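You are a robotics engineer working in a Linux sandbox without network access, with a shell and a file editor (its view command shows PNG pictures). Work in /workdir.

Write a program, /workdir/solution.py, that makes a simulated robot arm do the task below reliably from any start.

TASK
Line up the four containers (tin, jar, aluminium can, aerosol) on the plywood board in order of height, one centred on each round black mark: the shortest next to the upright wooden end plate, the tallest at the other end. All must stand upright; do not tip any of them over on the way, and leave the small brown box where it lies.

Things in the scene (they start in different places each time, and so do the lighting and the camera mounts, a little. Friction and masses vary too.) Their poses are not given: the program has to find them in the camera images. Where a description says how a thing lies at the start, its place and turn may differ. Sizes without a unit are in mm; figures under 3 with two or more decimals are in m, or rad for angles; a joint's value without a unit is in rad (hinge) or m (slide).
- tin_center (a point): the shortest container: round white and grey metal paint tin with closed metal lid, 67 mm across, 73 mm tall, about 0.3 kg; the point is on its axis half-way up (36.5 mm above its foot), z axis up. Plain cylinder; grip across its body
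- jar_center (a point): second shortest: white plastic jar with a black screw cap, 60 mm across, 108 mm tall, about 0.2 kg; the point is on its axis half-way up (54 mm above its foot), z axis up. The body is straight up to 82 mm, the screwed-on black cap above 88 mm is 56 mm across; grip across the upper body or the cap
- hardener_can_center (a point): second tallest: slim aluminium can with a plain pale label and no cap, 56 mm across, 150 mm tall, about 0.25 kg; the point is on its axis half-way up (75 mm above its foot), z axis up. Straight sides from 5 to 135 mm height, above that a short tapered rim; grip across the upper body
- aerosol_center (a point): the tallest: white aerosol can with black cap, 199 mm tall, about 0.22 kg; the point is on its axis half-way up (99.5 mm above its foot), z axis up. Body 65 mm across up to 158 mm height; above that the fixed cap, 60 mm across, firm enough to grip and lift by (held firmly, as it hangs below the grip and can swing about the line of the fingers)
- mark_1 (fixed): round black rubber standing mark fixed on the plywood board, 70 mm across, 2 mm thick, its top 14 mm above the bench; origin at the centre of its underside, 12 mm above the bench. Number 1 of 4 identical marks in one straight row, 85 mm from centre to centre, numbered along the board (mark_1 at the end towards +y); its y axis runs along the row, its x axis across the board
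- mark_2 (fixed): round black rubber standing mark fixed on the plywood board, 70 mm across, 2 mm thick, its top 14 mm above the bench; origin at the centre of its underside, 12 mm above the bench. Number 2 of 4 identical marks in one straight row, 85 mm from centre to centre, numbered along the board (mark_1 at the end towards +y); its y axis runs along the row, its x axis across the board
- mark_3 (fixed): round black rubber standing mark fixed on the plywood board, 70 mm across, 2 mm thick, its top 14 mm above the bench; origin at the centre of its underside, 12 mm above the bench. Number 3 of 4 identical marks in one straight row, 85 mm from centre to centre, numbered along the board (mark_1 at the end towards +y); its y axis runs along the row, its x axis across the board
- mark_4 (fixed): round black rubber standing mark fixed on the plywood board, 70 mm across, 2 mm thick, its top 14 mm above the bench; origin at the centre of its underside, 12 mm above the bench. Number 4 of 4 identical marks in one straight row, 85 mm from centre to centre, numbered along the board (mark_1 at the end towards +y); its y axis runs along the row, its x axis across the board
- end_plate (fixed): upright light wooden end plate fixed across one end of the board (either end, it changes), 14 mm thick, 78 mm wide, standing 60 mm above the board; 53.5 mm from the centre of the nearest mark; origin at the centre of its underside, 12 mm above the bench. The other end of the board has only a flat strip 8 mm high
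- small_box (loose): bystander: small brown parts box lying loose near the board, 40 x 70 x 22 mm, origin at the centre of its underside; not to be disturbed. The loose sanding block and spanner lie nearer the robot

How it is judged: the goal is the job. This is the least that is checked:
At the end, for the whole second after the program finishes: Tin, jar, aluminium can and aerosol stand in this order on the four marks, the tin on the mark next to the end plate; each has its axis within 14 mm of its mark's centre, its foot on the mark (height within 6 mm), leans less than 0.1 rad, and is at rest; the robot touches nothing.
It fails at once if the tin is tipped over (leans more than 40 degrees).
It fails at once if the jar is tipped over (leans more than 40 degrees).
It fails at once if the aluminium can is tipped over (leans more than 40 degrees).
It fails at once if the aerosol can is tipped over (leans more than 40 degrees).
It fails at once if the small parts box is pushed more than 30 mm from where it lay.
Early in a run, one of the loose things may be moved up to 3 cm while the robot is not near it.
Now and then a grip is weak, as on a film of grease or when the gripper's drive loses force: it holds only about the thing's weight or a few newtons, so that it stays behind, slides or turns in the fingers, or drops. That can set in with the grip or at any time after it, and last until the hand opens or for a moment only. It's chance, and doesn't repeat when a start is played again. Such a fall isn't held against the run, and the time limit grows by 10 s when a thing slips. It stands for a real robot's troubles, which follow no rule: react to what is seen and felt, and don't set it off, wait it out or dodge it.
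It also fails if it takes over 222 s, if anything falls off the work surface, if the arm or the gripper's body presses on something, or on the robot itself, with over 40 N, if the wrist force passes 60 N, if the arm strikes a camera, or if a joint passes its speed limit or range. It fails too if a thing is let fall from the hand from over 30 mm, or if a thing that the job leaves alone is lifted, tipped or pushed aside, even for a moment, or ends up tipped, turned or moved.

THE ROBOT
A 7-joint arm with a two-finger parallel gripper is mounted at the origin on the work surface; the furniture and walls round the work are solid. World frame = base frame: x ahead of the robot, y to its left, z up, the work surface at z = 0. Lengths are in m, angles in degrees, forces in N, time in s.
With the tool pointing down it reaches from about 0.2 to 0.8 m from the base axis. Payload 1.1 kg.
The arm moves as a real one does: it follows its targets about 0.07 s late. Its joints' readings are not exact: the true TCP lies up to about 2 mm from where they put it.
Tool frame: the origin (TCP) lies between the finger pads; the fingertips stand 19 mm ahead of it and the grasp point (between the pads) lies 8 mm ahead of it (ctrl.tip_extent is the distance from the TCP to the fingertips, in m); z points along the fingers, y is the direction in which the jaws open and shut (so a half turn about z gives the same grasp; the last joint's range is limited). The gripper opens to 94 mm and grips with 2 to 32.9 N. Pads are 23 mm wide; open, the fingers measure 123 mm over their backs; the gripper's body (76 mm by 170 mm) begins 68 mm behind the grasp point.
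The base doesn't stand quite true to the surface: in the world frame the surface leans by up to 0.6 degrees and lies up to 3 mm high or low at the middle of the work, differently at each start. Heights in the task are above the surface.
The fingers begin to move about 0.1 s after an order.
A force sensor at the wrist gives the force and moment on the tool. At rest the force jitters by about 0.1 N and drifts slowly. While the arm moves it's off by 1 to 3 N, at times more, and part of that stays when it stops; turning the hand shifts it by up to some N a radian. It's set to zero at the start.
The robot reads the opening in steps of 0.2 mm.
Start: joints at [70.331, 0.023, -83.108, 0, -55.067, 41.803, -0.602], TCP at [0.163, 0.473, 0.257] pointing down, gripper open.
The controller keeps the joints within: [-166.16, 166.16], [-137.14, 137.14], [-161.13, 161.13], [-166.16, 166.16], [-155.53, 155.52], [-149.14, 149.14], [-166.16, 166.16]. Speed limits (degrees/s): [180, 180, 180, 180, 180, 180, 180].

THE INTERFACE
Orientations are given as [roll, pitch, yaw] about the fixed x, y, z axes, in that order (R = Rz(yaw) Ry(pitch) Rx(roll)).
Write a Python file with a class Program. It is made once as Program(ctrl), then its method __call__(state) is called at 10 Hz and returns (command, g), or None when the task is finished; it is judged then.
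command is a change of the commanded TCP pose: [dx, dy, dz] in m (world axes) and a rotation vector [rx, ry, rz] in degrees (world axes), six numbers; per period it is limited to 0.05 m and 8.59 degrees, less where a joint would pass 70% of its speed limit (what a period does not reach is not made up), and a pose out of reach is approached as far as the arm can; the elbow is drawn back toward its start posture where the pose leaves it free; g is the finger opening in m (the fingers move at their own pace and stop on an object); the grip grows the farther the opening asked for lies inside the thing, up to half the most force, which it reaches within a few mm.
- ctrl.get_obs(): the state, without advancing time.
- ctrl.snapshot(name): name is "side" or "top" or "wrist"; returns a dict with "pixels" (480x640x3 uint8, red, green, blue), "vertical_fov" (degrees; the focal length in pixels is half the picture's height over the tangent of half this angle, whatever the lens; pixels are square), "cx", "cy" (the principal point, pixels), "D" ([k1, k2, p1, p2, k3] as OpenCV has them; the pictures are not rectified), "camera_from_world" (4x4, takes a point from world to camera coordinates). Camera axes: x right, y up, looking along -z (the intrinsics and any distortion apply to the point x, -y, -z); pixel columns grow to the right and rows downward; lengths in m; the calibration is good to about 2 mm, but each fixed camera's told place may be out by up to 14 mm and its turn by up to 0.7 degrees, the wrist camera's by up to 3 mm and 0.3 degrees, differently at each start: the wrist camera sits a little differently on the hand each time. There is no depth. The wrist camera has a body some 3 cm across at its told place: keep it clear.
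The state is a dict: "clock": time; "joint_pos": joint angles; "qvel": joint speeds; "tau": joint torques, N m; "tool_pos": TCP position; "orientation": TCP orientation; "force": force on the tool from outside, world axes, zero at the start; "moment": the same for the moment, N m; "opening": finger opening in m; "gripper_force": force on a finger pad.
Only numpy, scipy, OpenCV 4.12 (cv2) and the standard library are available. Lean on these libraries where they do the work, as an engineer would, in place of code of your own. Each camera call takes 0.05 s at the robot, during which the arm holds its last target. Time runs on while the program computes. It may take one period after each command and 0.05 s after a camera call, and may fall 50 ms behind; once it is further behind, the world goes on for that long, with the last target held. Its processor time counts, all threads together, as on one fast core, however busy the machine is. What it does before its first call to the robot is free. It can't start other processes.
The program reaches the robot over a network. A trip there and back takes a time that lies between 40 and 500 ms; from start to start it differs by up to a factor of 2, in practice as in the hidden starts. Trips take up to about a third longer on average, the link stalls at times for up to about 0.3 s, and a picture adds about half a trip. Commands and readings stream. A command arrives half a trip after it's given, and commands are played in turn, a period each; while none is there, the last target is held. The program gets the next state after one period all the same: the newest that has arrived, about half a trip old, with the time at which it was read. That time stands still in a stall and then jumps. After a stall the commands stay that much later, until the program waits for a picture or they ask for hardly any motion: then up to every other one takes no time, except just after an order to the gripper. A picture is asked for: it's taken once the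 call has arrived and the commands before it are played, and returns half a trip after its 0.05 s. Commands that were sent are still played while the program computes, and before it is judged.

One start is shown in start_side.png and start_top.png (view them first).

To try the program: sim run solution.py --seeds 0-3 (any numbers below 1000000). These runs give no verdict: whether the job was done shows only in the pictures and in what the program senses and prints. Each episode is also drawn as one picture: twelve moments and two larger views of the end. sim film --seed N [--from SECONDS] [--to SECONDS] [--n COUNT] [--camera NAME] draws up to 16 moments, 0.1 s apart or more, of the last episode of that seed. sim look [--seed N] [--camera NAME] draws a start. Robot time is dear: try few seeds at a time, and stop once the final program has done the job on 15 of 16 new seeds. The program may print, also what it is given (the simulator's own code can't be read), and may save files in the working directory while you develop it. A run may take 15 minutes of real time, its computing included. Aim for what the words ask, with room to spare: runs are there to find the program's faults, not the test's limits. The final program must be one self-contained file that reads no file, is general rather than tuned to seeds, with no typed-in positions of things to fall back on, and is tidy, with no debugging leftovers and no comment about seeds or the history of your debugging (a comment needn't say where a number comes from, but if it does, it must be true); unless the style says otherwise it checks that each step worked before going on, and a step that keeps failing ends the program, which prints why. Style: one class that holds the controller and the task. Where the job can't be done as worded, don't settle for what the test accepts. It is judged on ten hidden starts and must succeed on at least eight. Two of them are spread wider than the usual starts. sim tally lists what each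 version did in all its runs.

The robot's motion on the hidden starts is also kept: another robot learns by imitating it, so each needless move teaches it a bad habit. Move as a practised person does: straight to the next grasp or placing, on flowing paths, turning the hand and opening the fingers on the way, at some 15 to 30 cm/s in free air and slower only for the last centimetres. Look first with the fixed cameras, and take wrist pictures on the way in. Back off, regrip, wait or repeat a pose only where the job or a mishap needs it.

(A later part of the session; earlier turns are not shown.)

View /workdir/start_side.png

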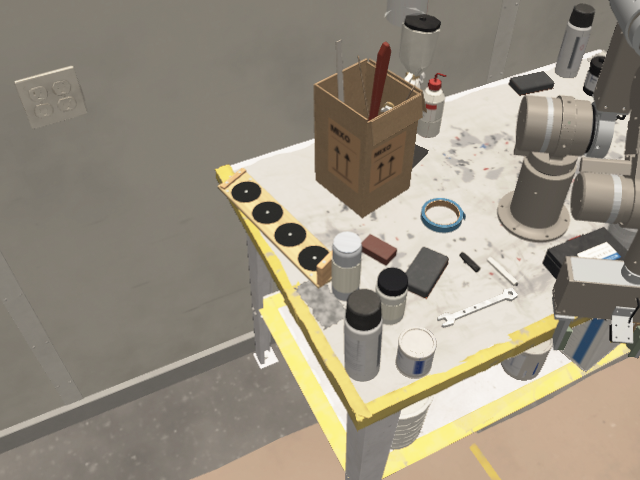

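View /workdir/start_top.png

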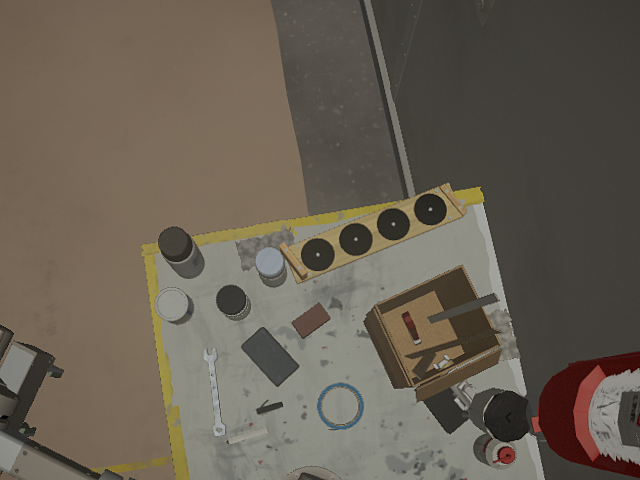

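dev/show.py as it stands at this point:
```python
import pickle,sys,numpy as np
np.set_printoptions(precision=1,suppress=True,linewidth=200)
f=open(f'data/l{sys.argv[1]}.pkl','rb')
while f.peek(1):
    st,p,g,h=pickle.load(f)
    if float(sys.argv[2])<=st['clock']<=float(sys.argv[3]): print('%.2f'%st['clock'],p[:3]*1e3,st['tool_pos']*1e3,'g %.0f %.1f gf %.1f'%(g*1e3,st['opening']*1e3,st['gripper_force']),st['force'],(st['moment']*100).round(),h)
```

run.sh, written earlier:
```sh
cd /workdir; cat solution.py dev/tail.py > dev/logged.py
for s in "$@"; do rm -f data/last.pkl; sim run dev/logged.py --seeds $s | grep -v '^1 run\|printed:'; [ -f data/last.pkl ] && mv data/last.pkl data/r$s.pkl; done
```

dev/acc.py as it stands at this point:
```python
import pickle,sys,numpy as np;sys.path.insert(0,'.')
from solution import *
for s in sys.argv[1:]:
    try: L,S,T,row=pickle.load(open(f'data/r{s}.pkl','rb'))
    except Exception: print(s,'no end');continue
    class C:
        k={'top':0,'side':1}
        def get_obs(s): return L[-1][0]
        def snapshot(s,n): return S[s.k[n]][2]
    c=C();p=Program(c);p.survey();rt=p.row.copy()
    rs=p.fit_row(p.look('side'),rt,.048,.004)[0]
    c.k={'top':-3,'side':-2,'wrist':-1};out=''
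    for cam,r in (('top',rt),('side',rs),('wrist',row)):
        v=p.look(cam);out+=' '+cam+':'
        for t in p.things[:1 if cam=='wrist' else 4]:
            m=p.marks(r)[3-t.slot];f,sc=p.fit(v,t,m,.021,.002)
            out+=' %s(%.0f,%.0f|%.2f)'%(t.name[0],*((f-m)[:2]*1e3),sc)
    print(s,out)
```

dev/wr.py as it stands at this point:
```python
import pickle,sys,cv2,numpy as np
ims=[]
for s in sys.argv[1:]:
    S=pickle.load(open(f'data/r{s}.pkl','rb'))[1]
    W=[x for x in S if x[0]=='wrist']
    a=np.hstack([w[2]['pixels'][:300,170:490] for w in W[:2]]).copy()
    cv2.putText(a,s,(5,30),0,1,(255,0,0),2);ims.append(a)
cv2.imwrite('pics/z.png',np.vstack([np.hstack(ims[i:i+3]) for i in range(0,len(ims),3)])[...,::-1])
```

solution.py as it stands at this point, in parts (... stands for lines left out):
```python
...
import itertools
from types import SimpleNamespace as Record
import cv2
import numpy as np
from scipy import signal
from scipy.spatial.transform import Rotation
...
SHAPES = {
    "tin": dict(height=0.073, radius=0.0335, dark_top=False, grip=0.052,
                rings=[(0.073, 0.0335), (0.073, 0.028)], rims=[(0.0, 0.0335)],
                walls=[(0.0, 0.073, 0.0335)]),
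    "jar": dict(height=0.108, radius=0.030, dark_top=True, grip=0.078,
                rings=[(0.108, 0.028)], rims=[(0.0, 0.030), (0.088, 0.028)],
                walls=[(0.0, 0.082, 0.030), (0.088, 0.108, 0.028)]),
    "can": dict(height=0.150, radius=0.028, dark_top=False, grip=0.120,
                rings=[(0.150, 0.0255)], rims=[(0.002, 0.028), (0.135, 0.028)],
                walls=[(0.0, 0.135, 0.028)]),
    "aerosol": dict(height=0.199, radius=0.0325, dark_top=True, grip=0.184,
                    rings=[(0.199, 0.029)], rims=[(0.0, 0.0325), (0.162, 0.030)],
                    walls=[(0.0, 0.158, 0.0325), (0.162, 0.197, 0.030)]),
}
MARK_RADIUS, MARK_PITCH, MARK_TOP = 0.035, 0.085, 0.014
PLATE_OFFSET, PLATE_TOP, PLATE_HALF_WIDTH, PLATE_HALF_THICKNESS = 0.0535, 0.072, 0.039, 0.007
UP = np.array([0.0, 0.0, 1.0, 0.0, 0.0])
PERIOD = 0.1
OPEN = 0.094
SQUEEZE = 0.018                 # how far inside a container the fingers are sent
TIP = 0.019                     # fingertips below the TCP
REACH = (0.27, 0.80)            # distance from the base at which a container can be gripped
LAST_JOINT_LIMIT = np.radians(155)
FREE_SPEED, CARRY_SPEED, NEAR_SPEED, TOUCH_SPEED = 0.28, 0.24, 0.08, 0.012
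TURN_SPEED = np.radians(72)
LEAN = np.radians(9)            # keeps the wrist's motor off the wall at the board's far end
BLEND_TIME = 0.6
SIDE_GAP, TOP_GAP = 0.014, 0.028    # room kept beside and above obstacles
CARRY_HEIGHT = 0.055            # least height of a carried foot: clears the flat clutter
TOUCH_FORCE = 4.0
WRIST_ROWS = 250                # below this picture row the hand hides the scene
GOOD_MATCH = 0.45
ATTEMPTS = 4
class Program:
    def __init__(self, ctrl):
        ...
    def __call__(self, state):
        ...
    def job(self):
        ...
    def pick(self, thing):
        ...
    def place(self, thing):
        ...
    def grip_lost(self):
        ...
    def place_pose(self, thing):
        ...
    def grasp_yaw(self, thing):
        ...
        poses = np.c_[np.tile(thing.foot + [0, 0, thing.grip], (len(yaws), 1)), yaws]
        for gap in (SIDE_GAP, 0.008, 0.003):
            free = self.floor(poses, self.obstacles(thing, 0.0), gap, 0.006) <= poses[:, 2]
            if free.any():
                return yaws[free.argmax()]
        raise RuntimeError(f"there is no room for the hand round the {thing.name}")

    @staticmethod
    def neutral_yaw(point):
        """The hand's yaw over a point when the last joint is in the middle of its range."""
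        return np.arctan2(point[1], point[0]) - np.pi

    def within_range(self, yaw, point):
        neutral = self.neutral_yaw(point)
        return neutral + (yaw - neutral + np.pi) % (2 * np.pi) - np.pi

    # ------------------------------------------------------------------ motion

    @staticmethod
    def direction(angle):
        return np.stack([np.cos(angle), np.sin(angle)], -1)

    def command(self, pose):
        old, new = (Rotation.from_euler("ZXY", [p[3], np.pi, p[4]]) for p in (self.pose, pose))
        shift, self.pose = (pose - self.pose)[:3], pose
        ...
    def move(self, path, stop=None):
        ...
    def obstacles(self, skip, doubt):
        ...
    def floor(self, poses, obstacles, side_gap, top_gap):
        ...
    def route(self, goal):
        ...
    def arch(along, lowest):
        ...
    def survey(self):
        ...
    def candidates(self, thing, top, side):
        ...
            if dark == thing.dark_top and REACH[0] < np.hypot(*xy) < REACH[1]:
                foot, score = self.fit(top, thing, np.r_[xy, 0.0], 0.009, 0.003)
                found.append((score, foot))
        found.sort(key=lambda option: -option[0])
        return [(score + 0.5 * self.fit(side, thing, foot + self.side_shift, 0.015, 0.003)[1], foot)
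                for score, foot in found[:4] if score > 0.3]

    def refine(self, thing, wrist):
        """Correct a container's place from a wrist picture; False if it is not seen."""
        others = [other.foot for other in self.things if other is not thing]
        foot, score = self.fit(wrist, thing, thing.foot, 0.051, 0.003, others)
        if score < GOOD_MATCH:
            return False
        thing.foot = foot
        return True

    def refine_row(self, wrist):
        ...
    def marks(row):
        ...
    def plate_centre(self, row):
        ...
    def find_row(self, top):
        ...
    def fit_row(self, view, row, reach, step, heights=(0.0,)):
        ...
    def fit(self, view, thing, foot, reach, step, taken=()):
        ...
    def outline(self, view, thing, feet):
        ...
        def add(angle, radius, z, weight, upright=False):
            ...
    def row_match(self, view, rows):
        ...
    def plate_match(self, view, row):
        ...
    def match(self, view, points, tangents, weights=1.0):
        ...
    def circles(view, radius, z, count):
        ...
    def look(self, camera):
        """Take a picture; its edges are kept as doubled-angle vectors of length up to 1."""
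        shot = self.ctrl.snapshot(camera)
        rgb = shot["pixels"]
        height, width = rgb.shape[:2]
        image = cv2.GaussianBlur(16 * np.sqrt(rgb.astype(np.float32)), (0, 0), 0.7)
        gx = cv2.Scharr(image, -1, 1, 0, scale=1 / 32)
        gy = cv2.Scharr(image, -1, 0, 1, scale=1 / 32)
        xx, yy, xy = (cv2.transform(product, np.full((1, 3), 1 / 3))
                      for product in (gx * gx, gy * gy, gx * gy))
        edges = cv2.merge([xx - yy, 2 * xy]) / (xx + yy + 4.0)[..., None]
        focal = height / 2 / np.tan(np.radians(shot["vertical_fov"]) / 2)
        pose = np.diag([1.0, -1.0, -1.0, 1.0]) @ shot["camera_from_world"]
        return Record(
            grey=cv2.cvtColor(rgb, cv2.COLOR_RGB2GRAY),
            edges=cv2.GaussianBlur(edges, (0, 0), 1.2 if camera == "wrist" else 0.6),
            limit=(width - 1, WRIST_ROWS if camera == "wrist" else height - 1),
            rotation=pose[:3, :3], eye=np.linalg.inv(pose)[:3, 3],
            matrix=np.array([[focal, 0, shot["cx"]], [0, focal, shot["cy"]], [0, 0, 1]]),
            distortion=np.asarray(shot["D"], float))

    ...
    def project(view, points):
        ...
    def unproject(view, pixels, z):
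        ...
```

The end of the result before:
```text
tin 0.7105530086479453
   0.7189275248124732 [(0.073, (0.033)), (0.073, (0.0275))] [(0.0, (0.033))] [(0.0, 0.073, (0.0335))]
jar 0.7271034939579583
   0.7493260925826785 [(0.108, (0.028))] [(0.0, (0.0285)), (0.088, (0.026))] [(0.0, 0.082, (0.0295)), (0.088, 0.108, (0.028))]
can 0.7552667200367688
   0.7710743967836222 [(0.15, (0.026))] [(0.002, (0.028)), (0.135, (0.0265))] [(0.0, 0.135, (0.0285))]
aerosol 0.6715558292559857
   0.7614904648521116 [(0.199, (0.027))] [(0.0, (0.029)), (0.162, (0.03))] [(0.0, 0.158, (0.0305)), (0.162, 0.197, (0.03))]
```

```bash
cd /workdir; cp solution.py dev/v1.py; cat > dev/head.txt <<'E'
"""Line up four containers by height on the marks of a plywood board.

The fixed cameras find the board and the containers by matching their known outlines to
the edges in the pictures; the wrist camera refines each place on the way in. The
containers go tallest first, so that the gripper's body is always above those still waiting.

Lengths are in m and angles in rad. A hand pose is [x, y, z, yaw, lean]: the hand points
down and is then leant about the line of the jaws, its wrist towards the camera's side.
"""
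import itertools
from types import SimpleNamespace as Record

import cv2
import numpy as np
from scipy import signal
from scipy.spatial.transform import Rotation

# Shortest first. grip: TCP height above the foot, with the pads on the straight body.
# rings: (z, radius) of circles on the top; rims: (z, radius) of circles round the side;
# walls: (z from, z to, radius).
SHAPES = {
    "tin": dict(height=0.073, radius=0.0335, grip=0.052, dark_top=False,
                rings=[(0.073, 0.033), (0.073, 0.0275)], rims=[(0.0, 0.033)],
                walls=[(0.0, 0.073, 0.0335)]),
    "jar": dict(height=0.108, radius=0.030, grip=0.078, dark_top=True,
                rings=[(0.108, 0.028)], rims=[(0.0, 0.0295), (0.088, 0.028)],
                walls=[(0.0, 0.082, 0.030), (0.088, 0.108, 0.028)]),
    "can": dict(height=0.150, radius=0.028, grip=0.122, dark_top=False,
                rings=[(0.150, 0.026)], rims=[(0.002, 0.028), (0.135, 0.028)],
                walls=[(0.0, 0.135, 0.028)]),
    "aerosol": dict(height=0.199, radius=0.0325, grip=0.157, dark_top=True,
                    rings=[(0.199, 0.027)], rims=[(0.0, 0.032), (0.162, 0.030)],
                    walls=[(0.0, 0.158, 0.0325), (0.162, 0.197, 0.029)]),
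}
MARK_RADIUS, MARK_PITCH, MARK_TOP = 0.035, 0.085, 0.014
PLATE_OFFSET, PLATE_TOP, PLATE_HALF_WIDTH, PLATE_HALF_THICKNESS = 0.0535, 0.072, 0.039, 0.007

PERIOD = 0.1
UP = np.array([0.0, 0.0, 1.0, 0.0, 0.0])
OPEN = 0.094
SQUEEZE = 0.018                 # how far inside a container the fingers are sent
TIP = 0.019                     # fingertips below the TCP
REACH = (0.27, 0.80)            # distances from the base at which containers are looked for
LAST_JOINT_LIMIT = np.radians(150)
LEAN = np.radians(9)            # keeps the wrist's motor off the wall at the board's -y end

FREE_SPEED, CARRY_SPEED, APPROACH_SPEED, NEAR_SPEED, TOUCH_SPEED = 0.28, 0.24, 0.17, 0.08, 0.012
TURN_SPEED = np.radians(72)
BLEND_TIME = 0.6                # corners, starts and stops are rounded over this time
SIDE_GAP, TOP_GAP = 0.014, 0.028    # room kept beside and above obstacles
DOUBT = 0.02                    # more room for containers that may have been moved
CARRY_HEIGHT = 0.055            # least height of a carried foot: clears the flat clutter

FIRM_GRIP, NO_GRIP = 11.0, 0.5  # N on a pad
TOUCH_FORCE, BUMP_FORCE = 3.5, 7.0  # N of support felt when creeping, and at speed
WRIST_ROWS = 250                # below this picture row the hand may hide the scene
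GOOD_MATCH = 0.45
CENTRED = 0.008                 # a container further than this from its mark is set anew
ATTEMPTS = 4


class Program:
    def __init__(self, ctrl):
        self.ctrl = ctrl
        self.state = ctrl.get_obs()
        self.home = np.r_[self.state["tool_pos"], np.radians(self.state["orientation"][2]), 0.0]
        self.pose, self.opening = self.home, OPEN       # as last commanded
        self.things = [Record(name=name, mark=3 - rank, foot=None, placed=False, attempts=0, **shape)
                       for rank, (name, shape) in enumerate(SHAPES.items())]
        self.held = None
        self.row = None                 # [x, y, z, heading to the plate] of the marks
        self.row_refined = False
        self.top_error = np.zeros(3)    # where the top camera sees things, less where they are
        self.side_error = np.zeros(3)
        self.steps = self.job()

    def __call__(self, state):
        self.state = state
        try:
            return next(self.steps, None)
        except RuntimeError as error:
            print("stopped:", error)
            return None

    # ------------------------------------------------------------------ the task

    def job(self):
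        top, side = self.look("top"), self.look("side")
        self.find_board(top, side)
        self.find_containers(top, side)
        while waiting := [thing for thing in self.things if not thing.placed]:
            thing = waiting[-1]
            thing.attempts += 1
            if thing.attempts > ATTEMPTS:
                raise RuntimeError(f"the {thing.name} is not on its mark after {ATTEMPTS} tries")
            if not (yield from self.approach(thing)):
                print(f"the {thing.name} is not where it was expected")
                yield from self.search()
            elif not thing.placed and (yield from self.grasp(thing)):
                yield from self.deliver(thing)
        yield from self.move([(self.pose + 0.08 * UP, APPROACH_SPEED)])

    def approach(self, thing):
        """Go above a container and correct its place from a wrist picture; False if unseen."""
        for back, up in ((0.012, 0.10), (0.06, 0.14)):
            yaw = self.grasp_pose(thing)[3]
            spot = thing.foot[:2] + back * self.direction(yaw)
            yield from self.move(self.route(np.r_[spot, thing.foot[2] + thing.height + up, yaw, 0]))
            if self.refine(thing, self.look("wrist")):
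                return True
        return False

    def grasp(self, thing):
        """Come down round a container and close; False, with the hand open, if the grip is poor."""
        pose = self.grasp_pose(thing)
        above = pose + (thing.height - thing.grip + TIP + 0.03) * UP
        yield from self.move([(above, APPROACH_SPEED), (pose + 0.012 * UP, APPROACH_SPEED),
                              (pose, NEAR_SPEED)])
        for _ in range(ATTEMPTS):
            self.opening = 2 * thing.radius - SQUEEZE
            yield from self.hold(lambda: not self.grip_weak(), 1.6)
            if abs(self.state["opening"] - 2 * thing.radius) > 0.006:
                break
            if not self.grip_weak():
                self.held = thing
                return True
            print(f"weak grip on the {thing.name}: gripping again")
            yield from self.release(thing)
        print(f"no proper grip on the {thing.name}")
        yield from self.release(thing)
        return False

    def deliver(self, thing):
        """Carry the held container to its mark, set it down by feel, let go and check it."""
        start, loads, slipped = self.pose, [], False

        def trouble():
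            nonlocal slipped
            slipped |= self.grip_weak()
            loads.append(self.state["force"][2])
            just_lifted = np.linalg.norm((self.pose - start)[:3]) < 0.012
            return self.grip_lost() or slipped and just_lifted

        def support():
            return self.state["force"][2] - np.median(loads)

        def bumped():
            return trouble() or self.pose[2] < goal[2] + 0.05 and support() > BUMP_FORCE

        goal = self.place_pose(thing)
        path = [(start + 0.008 * UP, NEAR_SPEED), *self.route(goal + 0.055 * UP)]
        if self.row_refined:
            path += self.descent(goal)
        arrived = yield from self.move(
            path, lambda: bumped() if np.hypot(*(self.pose - goal)[:2]) < 0.01 < np.linalg.norm(
                self.pose - start) else trouble())
        if arrived and not self.row_refined:
            self.refine_row(self.look("wrist"))
            goal = self.place_pose(thing)
            arrived = yield from self.move(self.descent(goal), bumped)
E
echo
```

```bash
cd /workdir; python3 - <<'E'
head=open('dev/head.txt').read()
head=head[:head.index('    # ------------------------------------------------------------------ the task')]
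head=head.replace('''        self.held = None
''','''        self.held = None
        self.loads = []                 # vertical wrist forces since the last grip
        self.grip_width = None
        self.slipped = False            # whether the present grip has been felt to give way
''').replace('''        self.top_error = np.zeros(3)    # where the top camera sees things, less where they are
        self.side_error = np.zeros(3)
''','''        self.row_in_top = self.row_in_side = None       # the row as each fixed camera has it
''').replace('''        self.state = state
''','''        self.state = state
        if self.held:
            self.loads.append(state["force"][2])
            self.slipped |= (state["gripper_force"] < FIRM_GRIP
                             or abs(state["opening"] - self.grip_width) > 0.002)
''').replace('''
FIRM_GRIP, NO''','''HOVER = 0.055                   # height above a mark from which a container is let down

FIRM_GRIP, NO''')
task='''    # ------------------------------------------------------------------ the task

    def job(self):
        top, side = self.look("top"), self.look("side")
        self.find_board(top, side)
        self.find_containers(top, side)
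        while waiting := [thing for thing in self.things if not thing.placed]:
            thing = waiting[-1]
            thing.attempts += 1
            if thing.attempts > ATTEMPTS:
                raise RuntimeError(f"the {thing.name} is not on its mark after {ATTEMPTS} tries")
            if not (yield from self.approach(thing)):
                print(f"the {thing.name} is not where it was expected")
                yield from self.search()
            elif not thing.placed:
                yield from self.transfer(thing)
        yield from self.move([(self.pose + 0.08 * UP, APPROACH_SPEED)])

    def approach(self, thing):
        """Go above a container and correct its place from a wrist picture; False if unseen."""
        yaw = self.grasp_pose(thing, self.place_pose(thing)[3])[3]
        for back, up in ((0.012, 0.10), (0.06, 0.14)):
            spot = thing.foot[:2] + back * self.direction(yaw)
            yield from self.move(self.route(np.r_[spot, thing.foot[2] + thing.height + up, yaw, 0]))
            if self.refine(thing, self.look("wrist"), 0.051):
                return True
        return False

    def search(self):
        """Clear the fixed cameras' view and find all the containers afresh."""
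        yield from self.move(self.route(self.home, least=self.home[2]))
        self.find_containers(self.look("top"), self.look("side"))

    def transfer(self, thing):
        """Take a container from below the hand to its mark, and see that it stands there."""
        start, goal = self.grasp_pose(thing, self.pose[3]), self.place_pose(thing)
        above = start + (thing.height - thing.grip + TIP + 0.03) * UP
        yield from self.move([(above, APPROACH_SPEED), (start + 0.012 * UP, APPROACH_SPEED),
                              (start, NEAR_SPEED)])
        for _ in range(ATTEMPTS):
            if not (yield from self.grip(thing)):
                print(f"the fingers did not close on the {thing.name}")
                yield from self.release(thing)
                return
            if (yield from self.carry(start, goal)):
                break
            print(f"weak grip on the {thing.name}: gripping again")
            yield from self.move([(start, NEAR_SPEED)])
            yield from self.release(thing)
        else:
            raise RuntimeError(f"no firm grip on the {thing.name}")
        yield from self.set_down()

        if self.grip_lost():
            print(f"the {thing.name} slipped out of the hand")
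            self.held, self.opening = None, OPEN
            if np.linalg.norm(self.state["tool_pos"][:2] - start[:2]) > 0.06:
                yield from self.search()
            return
        thing.foot = self.marks(self.row)[thing.mark]
        yield from self.release(thing, check=True)

    def grip(self, thing):
        """Close the fingers; True if they stop at the container's width."""
        self.opening = 2 * thing.radius - SQUEEZE
        yield from self.hold(2.0, lambda: self.state["gripper_force"] > 2 * NO_GRIP)
        yield from self.hold(0.15, lambda: self.state["gripper_force"] > FIRM_GRIP)
        self.held, self.grip_width = thing, self.state["opening"]
        self.loads = [self.state["force"][2]]
        self.slipped = self.state["gripper_force"] < FIRM_GRIP
        return abs(self.grip_width - 2 * thing.radius) < 0.006

    def carry(self, start, goal):
        """Lift and head for the mark; False if the grip gives way as the lift begins."""
        def weak_at_once():
            return self.slipped and np.linalg.norm(self.pose[:3] - start[:3]) < 0.012

        hover = goal + HOVER * UP
        if not self.row_refined:
            # Until the wrist camera has seen the marks, stay a little short of this one.
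            hover[:2] -= 0.025 * self.inward()
        path = [(start + 0.008 * UP, NEAR_SPEED), *self.route(hover)]
        if self.row_refined:
            path += self.descent(goal)
        stopped_at = yield from self.move(path, lambda: weak_at_once() or self.must_stop(goal))
        return stopped_at is None or np.linalg.norm(stopped_at[:3] - start[:3]) >= 0.012

    def set_down(self):
        """Finish the descent to the mark, unless the container stands already or is lost."""
        if not self.row_refined and not self.grip_lost():
            self.refine_row(self.look("wrist"))
            goal = self.place_pose(self.held)
            yield from self.move(self.descent(goal), lambda: self.must_stop(goal))
        goal = self.place_pose(self.held)
        if self.grip_lost() or self.seated(goal):
            return
        # It may hang lower than it was gripped: feel the rest of the way down.
        yield from self.hold(0.6, self.grip_lost)
        centred = np.r_[goal[:2], self.pose[2], goal[3:]]
        yield from self.move([(centred, NEAR_SPEED), self.descent(goal)[-1]],
                             lambda: self.grip_lost() or self.support() > TOUCH_FORCE)

    @staticmethod
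    def descent(goal):
        """Waypoints down to a mark; the last one creeps past the height at which it should be."""
        return [(goal + 0.03 * UP, 0.13), (goal + 0.006 * UP, 0.06),
                (goal - 0.014 * UP, TOUCH_SPEED)]

    def release(self, thing, check=False):
        """Open the fingers; with check, see meanwhile whether the container is on its mark."""
        self.held, self.opening = None, OPEN
        if check:
            for _ in range(2):
                yield self.command(self.pose)
            self.refine(thing, self.look("wrist"), 0.03)
        if not (yield from self.hold(2.0, lambda: self.state["opening"] > 2 * thing.radius + 0.003)):
            raise RuntimeError("the fingers do not open")

    def support(self):
        """How much more the held container is pushed up than it was in the air."""
        return self.state["force"][2] - np.median(self.loads)

    def grip_lost(self):
        return (self.state["gripper_force"] < NO_GRIP
                and self.state["opening"] < self.grip_width - 0.005)

    def seated(self, goal):
        return (np.linalg.norm(self.state["tool_pos"] - goal[:3]) < 0.009
                and self.support() > TOUCH_FORCE)

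    def must_stop(self, goal):
        """Whether a move to a mark has to end: lost, standing, or perhaps hanging low."""
        descending = (np.linalg.norm(self.pose[:2] - goal[:2]) < 0.01
                      and self.pose[2] < goal[2] + HOVER - 0.006 and len(self.loads) > 10)
        return self.grip_lost() or descending and (
            self.seated(goal) or self.slipped or self.support() > BUMP_FORCE)

    def place_pose(self, thing):
        """Jaws across the board, the camera on the side away from the taller neighbours."""
        marks = self.marks(self.row)
        mark = marks[thing.mark]
        neutral = self.neutral_yaw(mark)
        yaw = neutral + (self.row[3] - neutral) % (2 * np.pi) - np.pi
        by_wall = thing.mark == marks[:, 1].argmin()
        lean = LEAN * np.sign(np.sin(self.row[3])) if by_wall else 0.0
        return np.r_[mark[:2], MARK_TOP + thing.grip, yaw, lean]

    def grasp_pose(self, thing, wanted_yaw):
        """The grasp that leaves the hand good room among the neighbours for the least turn."""
        yaws = wanted_yaw + np.radians(np.arange(-180, 181, 5))
        yaws = yaws[np.abs(yaws - self.neutral_yaw(thing.foot)) < LAST_JOINT_LIMIT]
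        poses = np.tile(np.r_[thing.foot, 0, self.place_pose(thing)[4]] + thing.grip * UP,
                        (len(yaws), 1))
        poses[:, 3] = yaws
        gaps, heights = self.clearances(poses, self.obstacles(thing, 0.0))
        room = np.where(heights + 0.01 > poses[0, 2], gaps, np.inf).min((1, 2))
        enough = SIDE_GAP + (0 if thing.foot[2] > MARK_TOP / 2 else DOUBT)
        best = np.argmax(np.minimum(room, enough) - 0.008 * np.abs(yaws - wanted_yaw))
        if room[best] < 0.003:
            raise RuntimeError(f"there is no room for the hand round the {thing.name}")
        return poses[best]

    @staticmethod
    def neutral_yaw(point):
        """The hand's yaw over a point when the last joint is in the middle of its range."""
        return np.arctan2(point[1], point[0]) - np.pi

    # ------------------------------------------------------------------ motion

    @staticmethod
    def direction(angle):
        return np.stack([np.cos(angle), np.sin(angle)], -1)

    def command(self, pose):
        old, new = (Rotation.from_euler("ZXY", [p[3], np.pi, p[4]]) for p in (self.pose, pose))
        shift, self.pose = (pose - self.pose)[:3], pose
        return np.r_[shift, (new * old.inv()).as_rotvec(degrees=True)], self.opening

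    def hold(self, seconds, until):
        """Keep still until a condition holds; False if the time runs out first."""
        deadline = self.state["clock"] + seconds
        while not until():
            if self.state["clock"] > deadline:
                return False
            yield self.command(self.pose)
        return True

    def move(self, path, stop=None):
        """Flow through (pose, speed) waypoints.

        Once stop() holds, brake and return the pose reached when it did; otherwise None.
        """
        poses, times = [self.pose], [0.0]
        for pose, speed in path:
            change = pose - poses[-1]
            times.append(times[-1] + max(np.linalg.norm(change[:3]) / speed,
                                         abs(change[3]) / TURN_SPEED, 1e-3))
            poses.append(pose)
        fine = 5
        window = signal.windows.hann(round(BLEND_TIME / PERIOD) * fine + 1)
        periods = round((times[-1] + BLEND_TIME) / PERIOD)
        clock = np.arange(1 - len(window), periods * fine + 1) * PERIOD / fine
        track = np.stack([np.convolve(np.interp(clock, times, axis), window / window.sum(), "valid")
                          for axis in np.transpose(poses)], -1)[fine::fine]
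        track[-1] = poses[-1]
        step = np.zeros(5)
        for pose in track:
            if stop and stop():
                stopped_at = self.pose
                while np.linalg.norm(step[:3]) > 0.004:
                    step = 0.5 * step
                    yield self.command(self.pose + step)
                return stopped_at
            step = pose - self.pose
            yield self.command(pose)
        return None

    def route(self, goal, least=0.0):
        """Waypoints of the lowest arch to a pose that clears everything on the way.

        The hand comes to the board and leaves it along the row, which keeps it away from
        what stands beside the board.
        """
        marks = self.marks(self.row)[:, :2]
        entry, inward = marks[marks[:, 1].argmax()], self.inward()
        corners = [self.pose[:2], goal[:2]]
        outer, inner = sorted((corner - entry) @ inward for corner in corners)
        if outer < -0.06 and inner > 0.04:
            corners.insert(1, entry - 0.02 * inward)
        stations = np.r_[0, np.cumsum(np.linalg.norm(np.diff(corners, axis=0), axis=1) + 1e-6)]
        along = np.linspace(0, stations[-1], int(stations[-1] / 0.005) + 2)
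        poses = np.linspace(self.pose, goal, len(along))
        for axis in (0, 1):
            poses[:, axis] = np.interp(along, stations, np.array(corners)[:, axis])

        gaps, heights = self.clearances(poses, self.obstacles(self.held, DOUBT))
        lowest = np.where(gaps < SIDE_GAP, heights + TOP_GAP, least).max((1, 2))
        lowest = np.maximum(lowest, CARRY_HEIGHT + (self.held.grip if self.held else TIP))
        lowest[[0, -1]] = np.maximum(lowest[[0, -1]], [self.pose[2], goal[2]])
        poses[:, 2] = self.arch(along, lowest)
        speed = CARRY_SPEED if self.held else FREE_SPEED
        return [(pose, speed) for pose in (*poses, goal)]

    def inward(self):
        """The direction along the row away from its +y end, where the containers start."""
        return -np.sign(np.sin(self.row[3])) * self.direction(self.row[3])

    @staticmethod
    def arch(along, lowest):
        """The upper convex hull of a height profile."""
        knots = [0]
        while knots[-1] < len(along) - 1:
            last = knots[-1]
            slopes = (lowest[last + 1:] - lowest[last]) / (along[last + 1:] - along[last])
            knots.append(last + 1 + slopes.argmax())
        return np.interp(along, along[knots], lowest[knots])

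    def obstacles(self, skip, doubt):
        """Upright cylinders (x, y, radius, top); containers off the board are widened by doubt."""
        found = [(*thing.foot[:2], thing.radius + (0 if thing.foot[2] > MARK_TOP / 2 else doubt),
                  thing.foot[2] + thing.height) for thing in self.things if thing is not skip]
        plate = self.plate_centre(self.row)
        across = self.direction(self.row[3] + np.pi / 2)
        found += [(*(plate[:2] + side * across), PLATE_HALF_THICKNESS, plate[2])
                  for side in np.linspace(-PLATE_HALF_WIDTH, PLATE_HALF_WIDTH, 5)]
        return np.array(found)

    def clearances(self, poses, obstacles):
        """By pose, obstacle and part of the hand: the level gap, and the TCP height that clears."""
        # Boxes in the tool frame: centre x, half x, half y, rounding, underside over the TCP.
        half_span = (self.held.radius if self.held else OPEN / 2) + 0.015
        parts = [(0.0, 0.012, half_span, 0.0, -TIP),        # fingers
                 (0.0, 0.030, 0.085, 0.0, 0.058),           # body
                 (-0.045, 0.025, 0.020, 0.0, 0.042),        # bracket
                 (-0.074, 0.0, 0.0, 0.020, 0.115)]          # camera
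        if self.held:
            parts.append((0.0, 0.0, 0.0, self.held.radius, -self.held.grip - SLIDE))
        centre, half_x, half_y, rounding, underside = np.transpose(parts)
        offset = obstacles[:, :2] - poses[:, None, :2]
        x, y = (np.einsum("pok,pk->po", offset, self.direction(poses[:, 3] + turn))[..., None]
                for turn in (0, np.pi / 2))
        gaps = np.hypot(np.maximum(np.abs(x - centre) - half_x, 0),
                        np.maximum(np.abs(y) - half_y, 0)) - rounding - obstacles[:, 2:3]
        return gaps, obstacles[:, 3:] - underside

    # ------------------------------------------------------------------ finding things

    def find_board(self, top, side):
        """Find the row of marks, and the end at which the plate stands."""
        in_top = self.find_row(top)
        in_side, score = self.fit_row(side, in_top, 0.056, 0.004)
        if score < GOOD_MATCH:
            raise RuntimeError("the side camera does not find the marks")
        turns = np.array([[0, 0, 0, 0], [0, 0, 0, np.pi]])
        evidence = [self.plate_match(top, in_top + turn) + self.plate_match(side, in_side + turn)
                    for turn in turns]
        turn = turns[np.argmax(evidence)]
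        self.row_in_top, self.row_in_side = in_top + turn, in_side + turn
        self.row = (self.row_in_top + self.row_in_side) / 2

    def find_containers(self, top, side):
        """Give each container the place that suits the fixed cameras' pictures best."""
        options = [self.candidates(thing, top, side) for thing in self.things]
        choices = [choice for choice in itertools.product(*options)
                   if all(np.linalg.norm(a[1] - b[1]) > 0.05
                          for a, b in itertools.combinations(choice, 2))]
        if not choices:
            raise RuntimeError("the fixed cameras do not find all four containers standing")
        best = max(choices, key=lambda choice: sum(score for score, _ in choice))
        for thing, (_, seen) in zip(self.things, best):
            foot = seen + np.r_[(self.row - self.row_in_top)[:2], 0]
            if not (thing.placed and np.linalg.norm((foot - thing.foot)[:2]) < 0.012):
                thing.foot, thing.placed = foot, False

    def candidates(self, thing, top, side):
        """The best few (score, foot) at which the fixed cameras see such a container."""
        pixels = self.circles(top, thing.rings[0][1], thing.height, 25)
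        marks = self.marks(self.row_in_top)[:, :2]
        found = []
        for pixel, xy in zip(pixels, self.unproject(top, pixels, thing.height)):
            dark = np.median(cv2.getRectSubPix(top.grey, (13, 13), tuple(pixel))) < 100
            if dark == thing.dark_top and REACH[0] < np.hypot(*xy) < REACH[1]:
                z = MARK_TOP if np.linalg.norm(marks - xy, axis=1).min() < 0.045 else 0.0
                found.append(self.fit(top, thing, np.r_[xy, z], 0.009, 0.003))
        found.sort(key=lambda option: -option[1])
        to_side = (self.row_in_side - self.row_in_top)[:3]
        return [(score + 0.5 * self.fit(side, thing, foot + to_side, 0.015, 0.003)[1], foot)
                for foot, score in found[:4] if score > 0.3]

    def refine(self, thing, wrist, reach):
        """Correct a container's place from a wrist picture; False if it is not seen."""
        others = [other.foot for other in self.things if other is not thing]
        foot, score = self.fit(wrist, thing, thing.foot, reach, 0.003, others)
        if score < GOOD_MATCH:
            return False
        thing.foot = foot
        thing.placed = np.linalg.norm((foot - self.marks(self.row)[thing.mark])[:2]) < CENTRED
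        return True

    def refine_row(self, wrist):
        """Correct the marks from a wrist picture, and the waiting containers by as much."""
        row, score = self.fit_row(wrist, self.row, 0.036, 0.003)
        if score < GOOD_MATCH:
            raise RuntimeError("the wrist camera does not find the marks")
        row, _ = self.fit_row(wrist, row, 0.002, 0.001, heights=np.linspace(-0.003, 0.003, 3))
        for thing in self.things:
            if thing is not self.held:
                thing.foot = thing.foot + np.r_[(row - self.row)[:2], 0]
        self.row, self.row_refined = row, True

'''
old=open('dev/v1.py').read()
rest=old[old.index('    @staticmethod\n    def marks(row)'):]
rest=rest.replace('''        shot = self.ctrl.snapshot(camera)
''','''        shot = self.ctrl.snapshot(camera)
        self.state = self.ctrl.get_obs()
''')
head=head.replace('CARRY_HEIGHT =','SLIDE = 0.012                   # more room below a carried container, should it slide\nCARRY_HEIGHT =')
open('solution.py','w').write(head+task+rest)
t=open('dev/tail.py').read()
a=t.index('    def refine(s');b=t.index('    def __call__')
t=t[:a]+'''    def refine(s, t, w, reach):
        a = t.foot.copy(); r = super().refine(t, w, reach)
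        f, sc = s.fit(w,t,a,reach,.003) if not r else s.fit(w,t,t.foot,.001,.001)
        print('%.1f'%s.state['clock'], 'look' if reach>.04 else '   check', t.name, ((t.foot-a)*1e3).round(1)[:2], '%.2f'%sc, r, t.placed, 'yaw %.0f'%np.degrees(s.pose[3]), end=' | ' if reach>.04 else '\\n'); return r
    def refine_row(s, w):
        a = s.row.copy(); r = super().refine_row(w); print('row', ((s.row-a)*1e3).round(1), 'wall %.3f'%(s.marks(s.row)@[.25,-.97,0]).max(), end=' | '); return r
    def grip(s, t):
        s.n = len(s.log); r = yield from super().grip(t); return r
    def set_down(s):
        t = s.held; yield from super().set_down()
        print('dz %.1f'%((s.state['tool_pos'][2]-s.place_pose(t)[2])*1e3), 'w %.1f'%(s.grip_width*1e3), 'SLIPPED' if s.slipped else '', end='')
'''+t[b:]
open('dev/tail.py','w').write(t)
E
sed -i 's/p.survey()/a,b=p.look("top"),p.look("side");p.find_board(a,b);p.find_containers(a,b)/; s/rt=p.row.copy()/rt=p.row_in_top/; s/\[3-t.slot\]/[t.mark]/' dev/acc.py dev/t4.py
bash dev/run.sh 7 10
```

```text
seed 7: ran (45.32 s, 0.29 s of it while the program computed)
  peaks (forces smoothed over 0.04 s; joint_speed as a share of its limit): {'wrist_N': 25.49, 'joint_speed': 0.4}
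    3.5 look aerosol [ 2.3 -3.7] 0.66 True False yaw -61 | row [-2.  -5.7 -6.  15. ] wall 0.369 | dz 5.1 w 64.7 10.9    check aerosol [-2.2  0.8] 0.78 True True yaw -60
    14.5 look can [3.8 0.8] 0.77 True False yaw -60 | dz -2.4 w 55.4 22.1    check can [ 0.  -0.8] 0.63 True True yaw -60
    24.7 look jar [2.3 1.5] 0.71 True False yaw -60 | dz 1.4 w 59.8 30.9    check jar [0.8 6. ] 0.54 True True yaw -60
    33.5 look tin [4.5 5.3] 0.72 True False yaw -60 | dz -0.7 w 66.5 39.8    check tin [0. 0.] 0.37 False False yaw -60
    41.3 look tin [-0.7 -0.7] 0.72 True True yaw -60 | 
seed 7 drawn, picture: /workdir/pics/film_37_7.png
seed 10: ran (43.88 s, 0.25 s of it while the program computed)
  peaks (forces smoothed over 0.04 s; joint_speed as a share of its limit): {'wrist_N': 12.67, 'joint_speed': 0.31}
    3.5 look aerosol [ 1.5 -9.7] 0.77 True False yaw -243 | row [  4.5 -12.   -6.    0. ] wall 0.381 | dz 3.5 w 63.0 10.6    check aerosol [ 0.8 -1.5] 0.71 True True yaw -243
    12.3 look can [-3.7  1.5] 0.79 True False yaw -243 | dz -0.9 w 55.6 19.0    check can [ 0.8 -6.8] 0.64 True True yaw -243
    21.7 look jar [-4.5  1.5] 0.77 True False yaw -243 | dz 0.3 w 59.4 29.0    check jar [ 0.8 -4.5] 0.52 True True yaw -243
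    31.8 look tin [-2.2  1.5] 0.69 True False yaw -243 | dz -2.2 w 66.5 39.4    check tin [0. 0.] 0.31 False False yaw -243
    40.6 look tin [2.2 0.8] 0.77 True True yaw -243 | 
seed 10 drawn, picture: /workdir/pics/film_38_10.png
```

```bash
cd /workdir; python3 dev/show.py 7 4.6 6.6;echo;python3 dev/show.py 7 9.3 11.2; echo; python3 dev/show.py 10 4.6 6; cat > dev/wr.py <<'E'
import pickle,sys,cv2,numpy as np
ims=[]
for s in sys.argv[1:]:
    S=pickle.load(open(f'data/r{s}.pkl','rb'))[1]
    W=[x for x in S if x[0]=='wrist'][1:]
    a=np.hstack([w[2]['pixels'][60:300,210:450] for w in (W[:8]+W[-1:]*8)[:8]]).copy()
    cv2.putText(a,s,(5,30),0,1,(255,0,0),2);ims.append(a)
cv2.imwrite('pics/z.png',np.vstack(ims)[...,::-1])
E
python3 dev/wr.py 7 10; python3 dev/acc.py 7 10
```

View /workdir/pics/z.png

```text
4.62 [405.3 143.1 161.8] [406.5 143.  220.3] g 94 94.0 gf 0.2 [-1.4  0.7  0.2] [9. 2. 1.] None
4.72 [405.3 143.1 158.2] [408.4 143.8 206.7] g 94 94.0 gf 0.3 [ 0.9 -0.   1.3] [12. -9.  1.] None
4.82 [405.3 143.1 157.1] [407.  143.2 190.6] g 94 94.0 gf 0.3 [-0.9  1.   1. ] [13. -9.  2.] None
4.92 [405.3 143.1 157. ] [406.1 142.9 174.3] g 94 94.0 gf 4.1 [-2.5 -0.7  7.7] [ 15. -54.   4.] None
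5.03 [405.3 143.1 157. ] [408.1 144.  166.6] g 47 94.0 gf 0.3 [0.7 1.2 0.8] [ 15. -12.   4.] None
5.12 [405.3 143.1 157. ] [405.4 142.6 160.2] g 47 94.0 gf 0.3 [-0.   0.6  0.5] [ 9. -7.  2.] None
5.22 [405.3 143.1 157. ] [405.1 143.1 157.8] g 47 94.0 gf 0.3 [0.1 0.4 0.4] [14. -7.  2.] None
5.32 [405.3 143.1 157. ] [405.1 143.4 157.6] g 47 94.0 gf 0.2 [-0.3  0.3 -0. ] [12. -3.  1.] None
5.42 [405.3 143.1 157. ] [405.3 143.6 157.7] g 47 91.7 gf 0.4 [0.6 0.7 1. ] [ 16. -16.   3.] None
5.53 [405.3 143.1 157. ] [405.5 143.7 157.7] g 47 73.5 gf 0.3 [0.1 0.6 0.5] [12. -7.  2.] None
5.62 [405.3 143.1 157.1] [405.4 143.6 157.7] g 47 64.7 gf 16.3 [-0.9  0.2  0.1] [ 1. 19. -0.] aerosol
5.72 [405.3 143.1 157.9] [405.4 143.6 157.7] g 47 64.7 gf 16.3 [-0.8  0.1  0.3] [-1. 18. -0.] aerosol
5.81 [405.3 143.1 162.2] [405.4 143.6 157.7] g 47 64.7 gf 16.3 [-0.7  0.   0.3] [ 0. 17. -0.] aerosol
5.92 [405.3 143.  172.9] [405.6 143.7 157.7] g 47 64.5 gf 16.4 [0.2 0.6 1.1] [ 12. -12.   1.] aerosol
6.02 [406.4 141.5 189.9] [405.6 143.7 157.8] g 47 64.5 gf 16.4 [0.4 0.7 1.2] [ 13. -15.   3.] aerosol
6.12 [409.8 136.4 209.6] [405.6 143.7 157.8] g 47 64.5 gf 16.4 [0.2 0.6 1.2] [ 13. -14.   3.] aerosol
6.22 [416.3 126.7 228.5] [404.7 143.3 157.7] g 47 64.5 gf 16.4 [ 0.   1.  -0.4] [ 18. -12.   3.] aerosol
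6.33 [425.4 113.4 245. ] [402.  141.7 163.8] g 47 64.2 gf 16.4 [-1.1  0.  -3.5] [14. 16. -2.] aerosol
6.42 [435.9  97.8 257.9] [403.5 142.2 181.2] g 47 64.0 gf 16.4 [-0.2  0.8 -2.3] [18.  9. -1.] aerosol
6.52 [447.6  80.5 265.6] [407.1 141.4 201.3] g 47 64.0 gf 16.4 [-1.4  1.2 -2.1] [24.  9.  0.] aerosol

9.36 [ 620.1 -220.4  188.8] [ 612.3 -202.6  218.2] g 47 64.0 gf 16.4 [-0.6  0.5 -2.4] [16.  8. -0.] aerosol
9.45 [ 620.1 -220.5  183.3] [ 615.1 -208.9  211.7] g 47 64.0 gf 16.4 [-1.5 -0.  -2.3] [14.  7.  0.] aerosol
9.55 [ 620.1 -220.5  179. ] [ 617.8 -215.4  203.6] g 47 64.0 gf 16.4 [ 0.4  1.  -2.3] [13.  6.  1.] aerosol
9.64 [ 620.1 -220.5  176.2] [ 619.9 -219.2  197.9] g 47 64.0 gf 16.4 [-0.5  0.7 -2.3] [13.  9. -1.] aerosol
9.76 [ 620.1 -220.5  174.6] [ 623.1 -221.4  194.4] g 47 64.0 gf 16.4 [ 0.  -0.1 -2.4] [12.  3.  0.] aerosol
9.85 [ 620.1 -220.5  173.3] [ 622.7 -221.2  189. ] g 47 64.0 gf 16.4 [ 0.4  0.6 -2.4] [14.  6. -1.] aerosol
9.96 [ 620.1 -220.5  172.1] [ 621.1 -220.7  182.2] g 47 64.0 gf 16.4 [-0.1 -0.1 -2.2] [17.  9. -0.] aerosol
10.06 [ 620.1 -220.5  170.9] [ 620.6 -220.5  178.1] g 47 64.0 gf 16.4 [-0.2  0.6 -2.8] [14.  7. -0.] aerosol
10.16 [ 620.1 -220.5  169.7] [ 620.5 -220.4  176.2] g 47 64.0 gf 16.5 [-1.2  0.3  0.4] [ 5. 15. -2.] aerosol
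10.25 [ 620.1 -220.5  169.7] [ 620.8 -220.6  176.1] g 94 64.0 gf 16.5 [-2.5 -0.3  3.6] [-25.  51.  -6.] None
10.36 [ 620.1 -220.5  169.7] [ 621.  -220.7  175.9] g 94 64.2 gf 16.7 [-4.3 -1.3  8.9] [-62.  89. -14.] None
10.46 [ 620.1 -220.5  169.9] [ 621.2 -220.9  175.8] g 94 64.2 gf 16.8 [-5.4 -1.9 12.7] [-91. 120. -18.] None
10.99 [ 620.1 -220.5  172.7] [ 620.9 -220.4  170.6] g 94 93.9 gf 0.0 [-0.4  0.2  0.1] [7. 4. 1.] None
11.08 [ 620.1 -220.5  182.2] [ 620.9 -220.4  170.6] g 94 94.0 gf 0.0 [-0.4  0.4 -0. ] [8. 5. 0.] None
11.18 [ 620.  -220.3  200.5] [ 620.9 -220.4  170.6] g 94 94.0 gf 0.0 [-0.5  0.1  0.1] [8. 5. 0.] None

4.62 [360.5 252.1 163.2] [360.2 251.6 205.1] g 94 94.0 gf 0.0 [ 1.2 -0.6  0.3] [1. 2. 2.] None
4.72 [360.5 252.1 158.7] [360.6 252.  189.2] g 94 94.0 gf 0.0 [ 0.9 -0.4 -1.1] [3. 1. 1.] None
4.83 [360.5 252.1 157.2] [360.4 251.8 174.7] g 94 94.0 gf 0.0 [1.7 0.2 0.2] [ 2.  1. -0.] None
4.92 [360.5 252.1 157. ] [360.3 251.8 164.6] g 94 94.0 gf 0.0 [ 0.7  0.7 -0.5] [1. 2. 1.] None
5.03 [360.5 252.1 157. ] [360.5 251.9 159.7] g 47 94.0 gf 0.0 [-0.1 -0.5 -0.3] [2. 1. 1.] None
5.12 [360.5 252.1 157. ] [360.8 252.1 158.2] g 47 94.0 gf 0.0 [ 0.1  0.1 -0.4] [ 1. -1.  2.] None
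5.22 [360.5 252.1 157. ] [361.  252.2 158.2] g 47 94.0 gf 0.0 [ 0.3 -0.1  0. ] [3. 0. 1.] None
5.33 [360.5 252.1 157. ] [361.  252.3 158.2] g 47 88.3 gf 0.0 [ 0.5  0.  -0.2] [2. 2. 1.] None
5.42 [360.5 252.1 157. ] [361.  252.2 158.1] g 47 70.3 gf 0.3 [-0.2 -0.4 -0.3] [-5. 12.  2.] None
5.53 [360.5 252.1 157.1] [361.2 252.4 158.1] g 47 63.0 gf 16.4 [0.5 0.  1.3] [ 3. -6.  2.] aerosol
5.62 [360.5 252.1 157.9] [361.2 252.4 158.1] g 47 63.0 gf 16.4 [0.3 0.1 1.3] [ 3. -5.  0.] aerosol
5.72 [360.5 252.1 162.2] [361.2 252.4 158.1] g 47 63.0 gf 16.4 [0.3 0.1 1.4] [ 4. -5.  1.] aerosol
5.83 [360.5 252.  173. ] [361.2 252.4 158.1] g 47 63.0 gf 16.4 [0.3 0.1 1.4] [ 3. -6. -0.] aerosol
5.92 [360.7 251.7 190.7] [361.2 252.4 158.1] g 47 63.0 gf 16.3 [0.8 0.5 1. ] [ 10. -17.   0.] aerosol
7  top: t(-15,-23|0.16) j(22,2|0.27) c(-1,-1|0.23) a(-7,-12|0.59) side: t(-2,1|0.61) j(-1,-3|0.70) c(-1,-2|0.58) a(-5,-9|0.58) wrist: t(0,-2|0.70)
10  top: t(1,2|0.51) j(3,1|0.81) c(3,-2|0.78) a(5,-4|0.63) side: t(3,5|0.50) j(5,-1|0.48) c(5,-4|0.44) a(6,-2|0.52) wrist: t(2,0|0.75)
```

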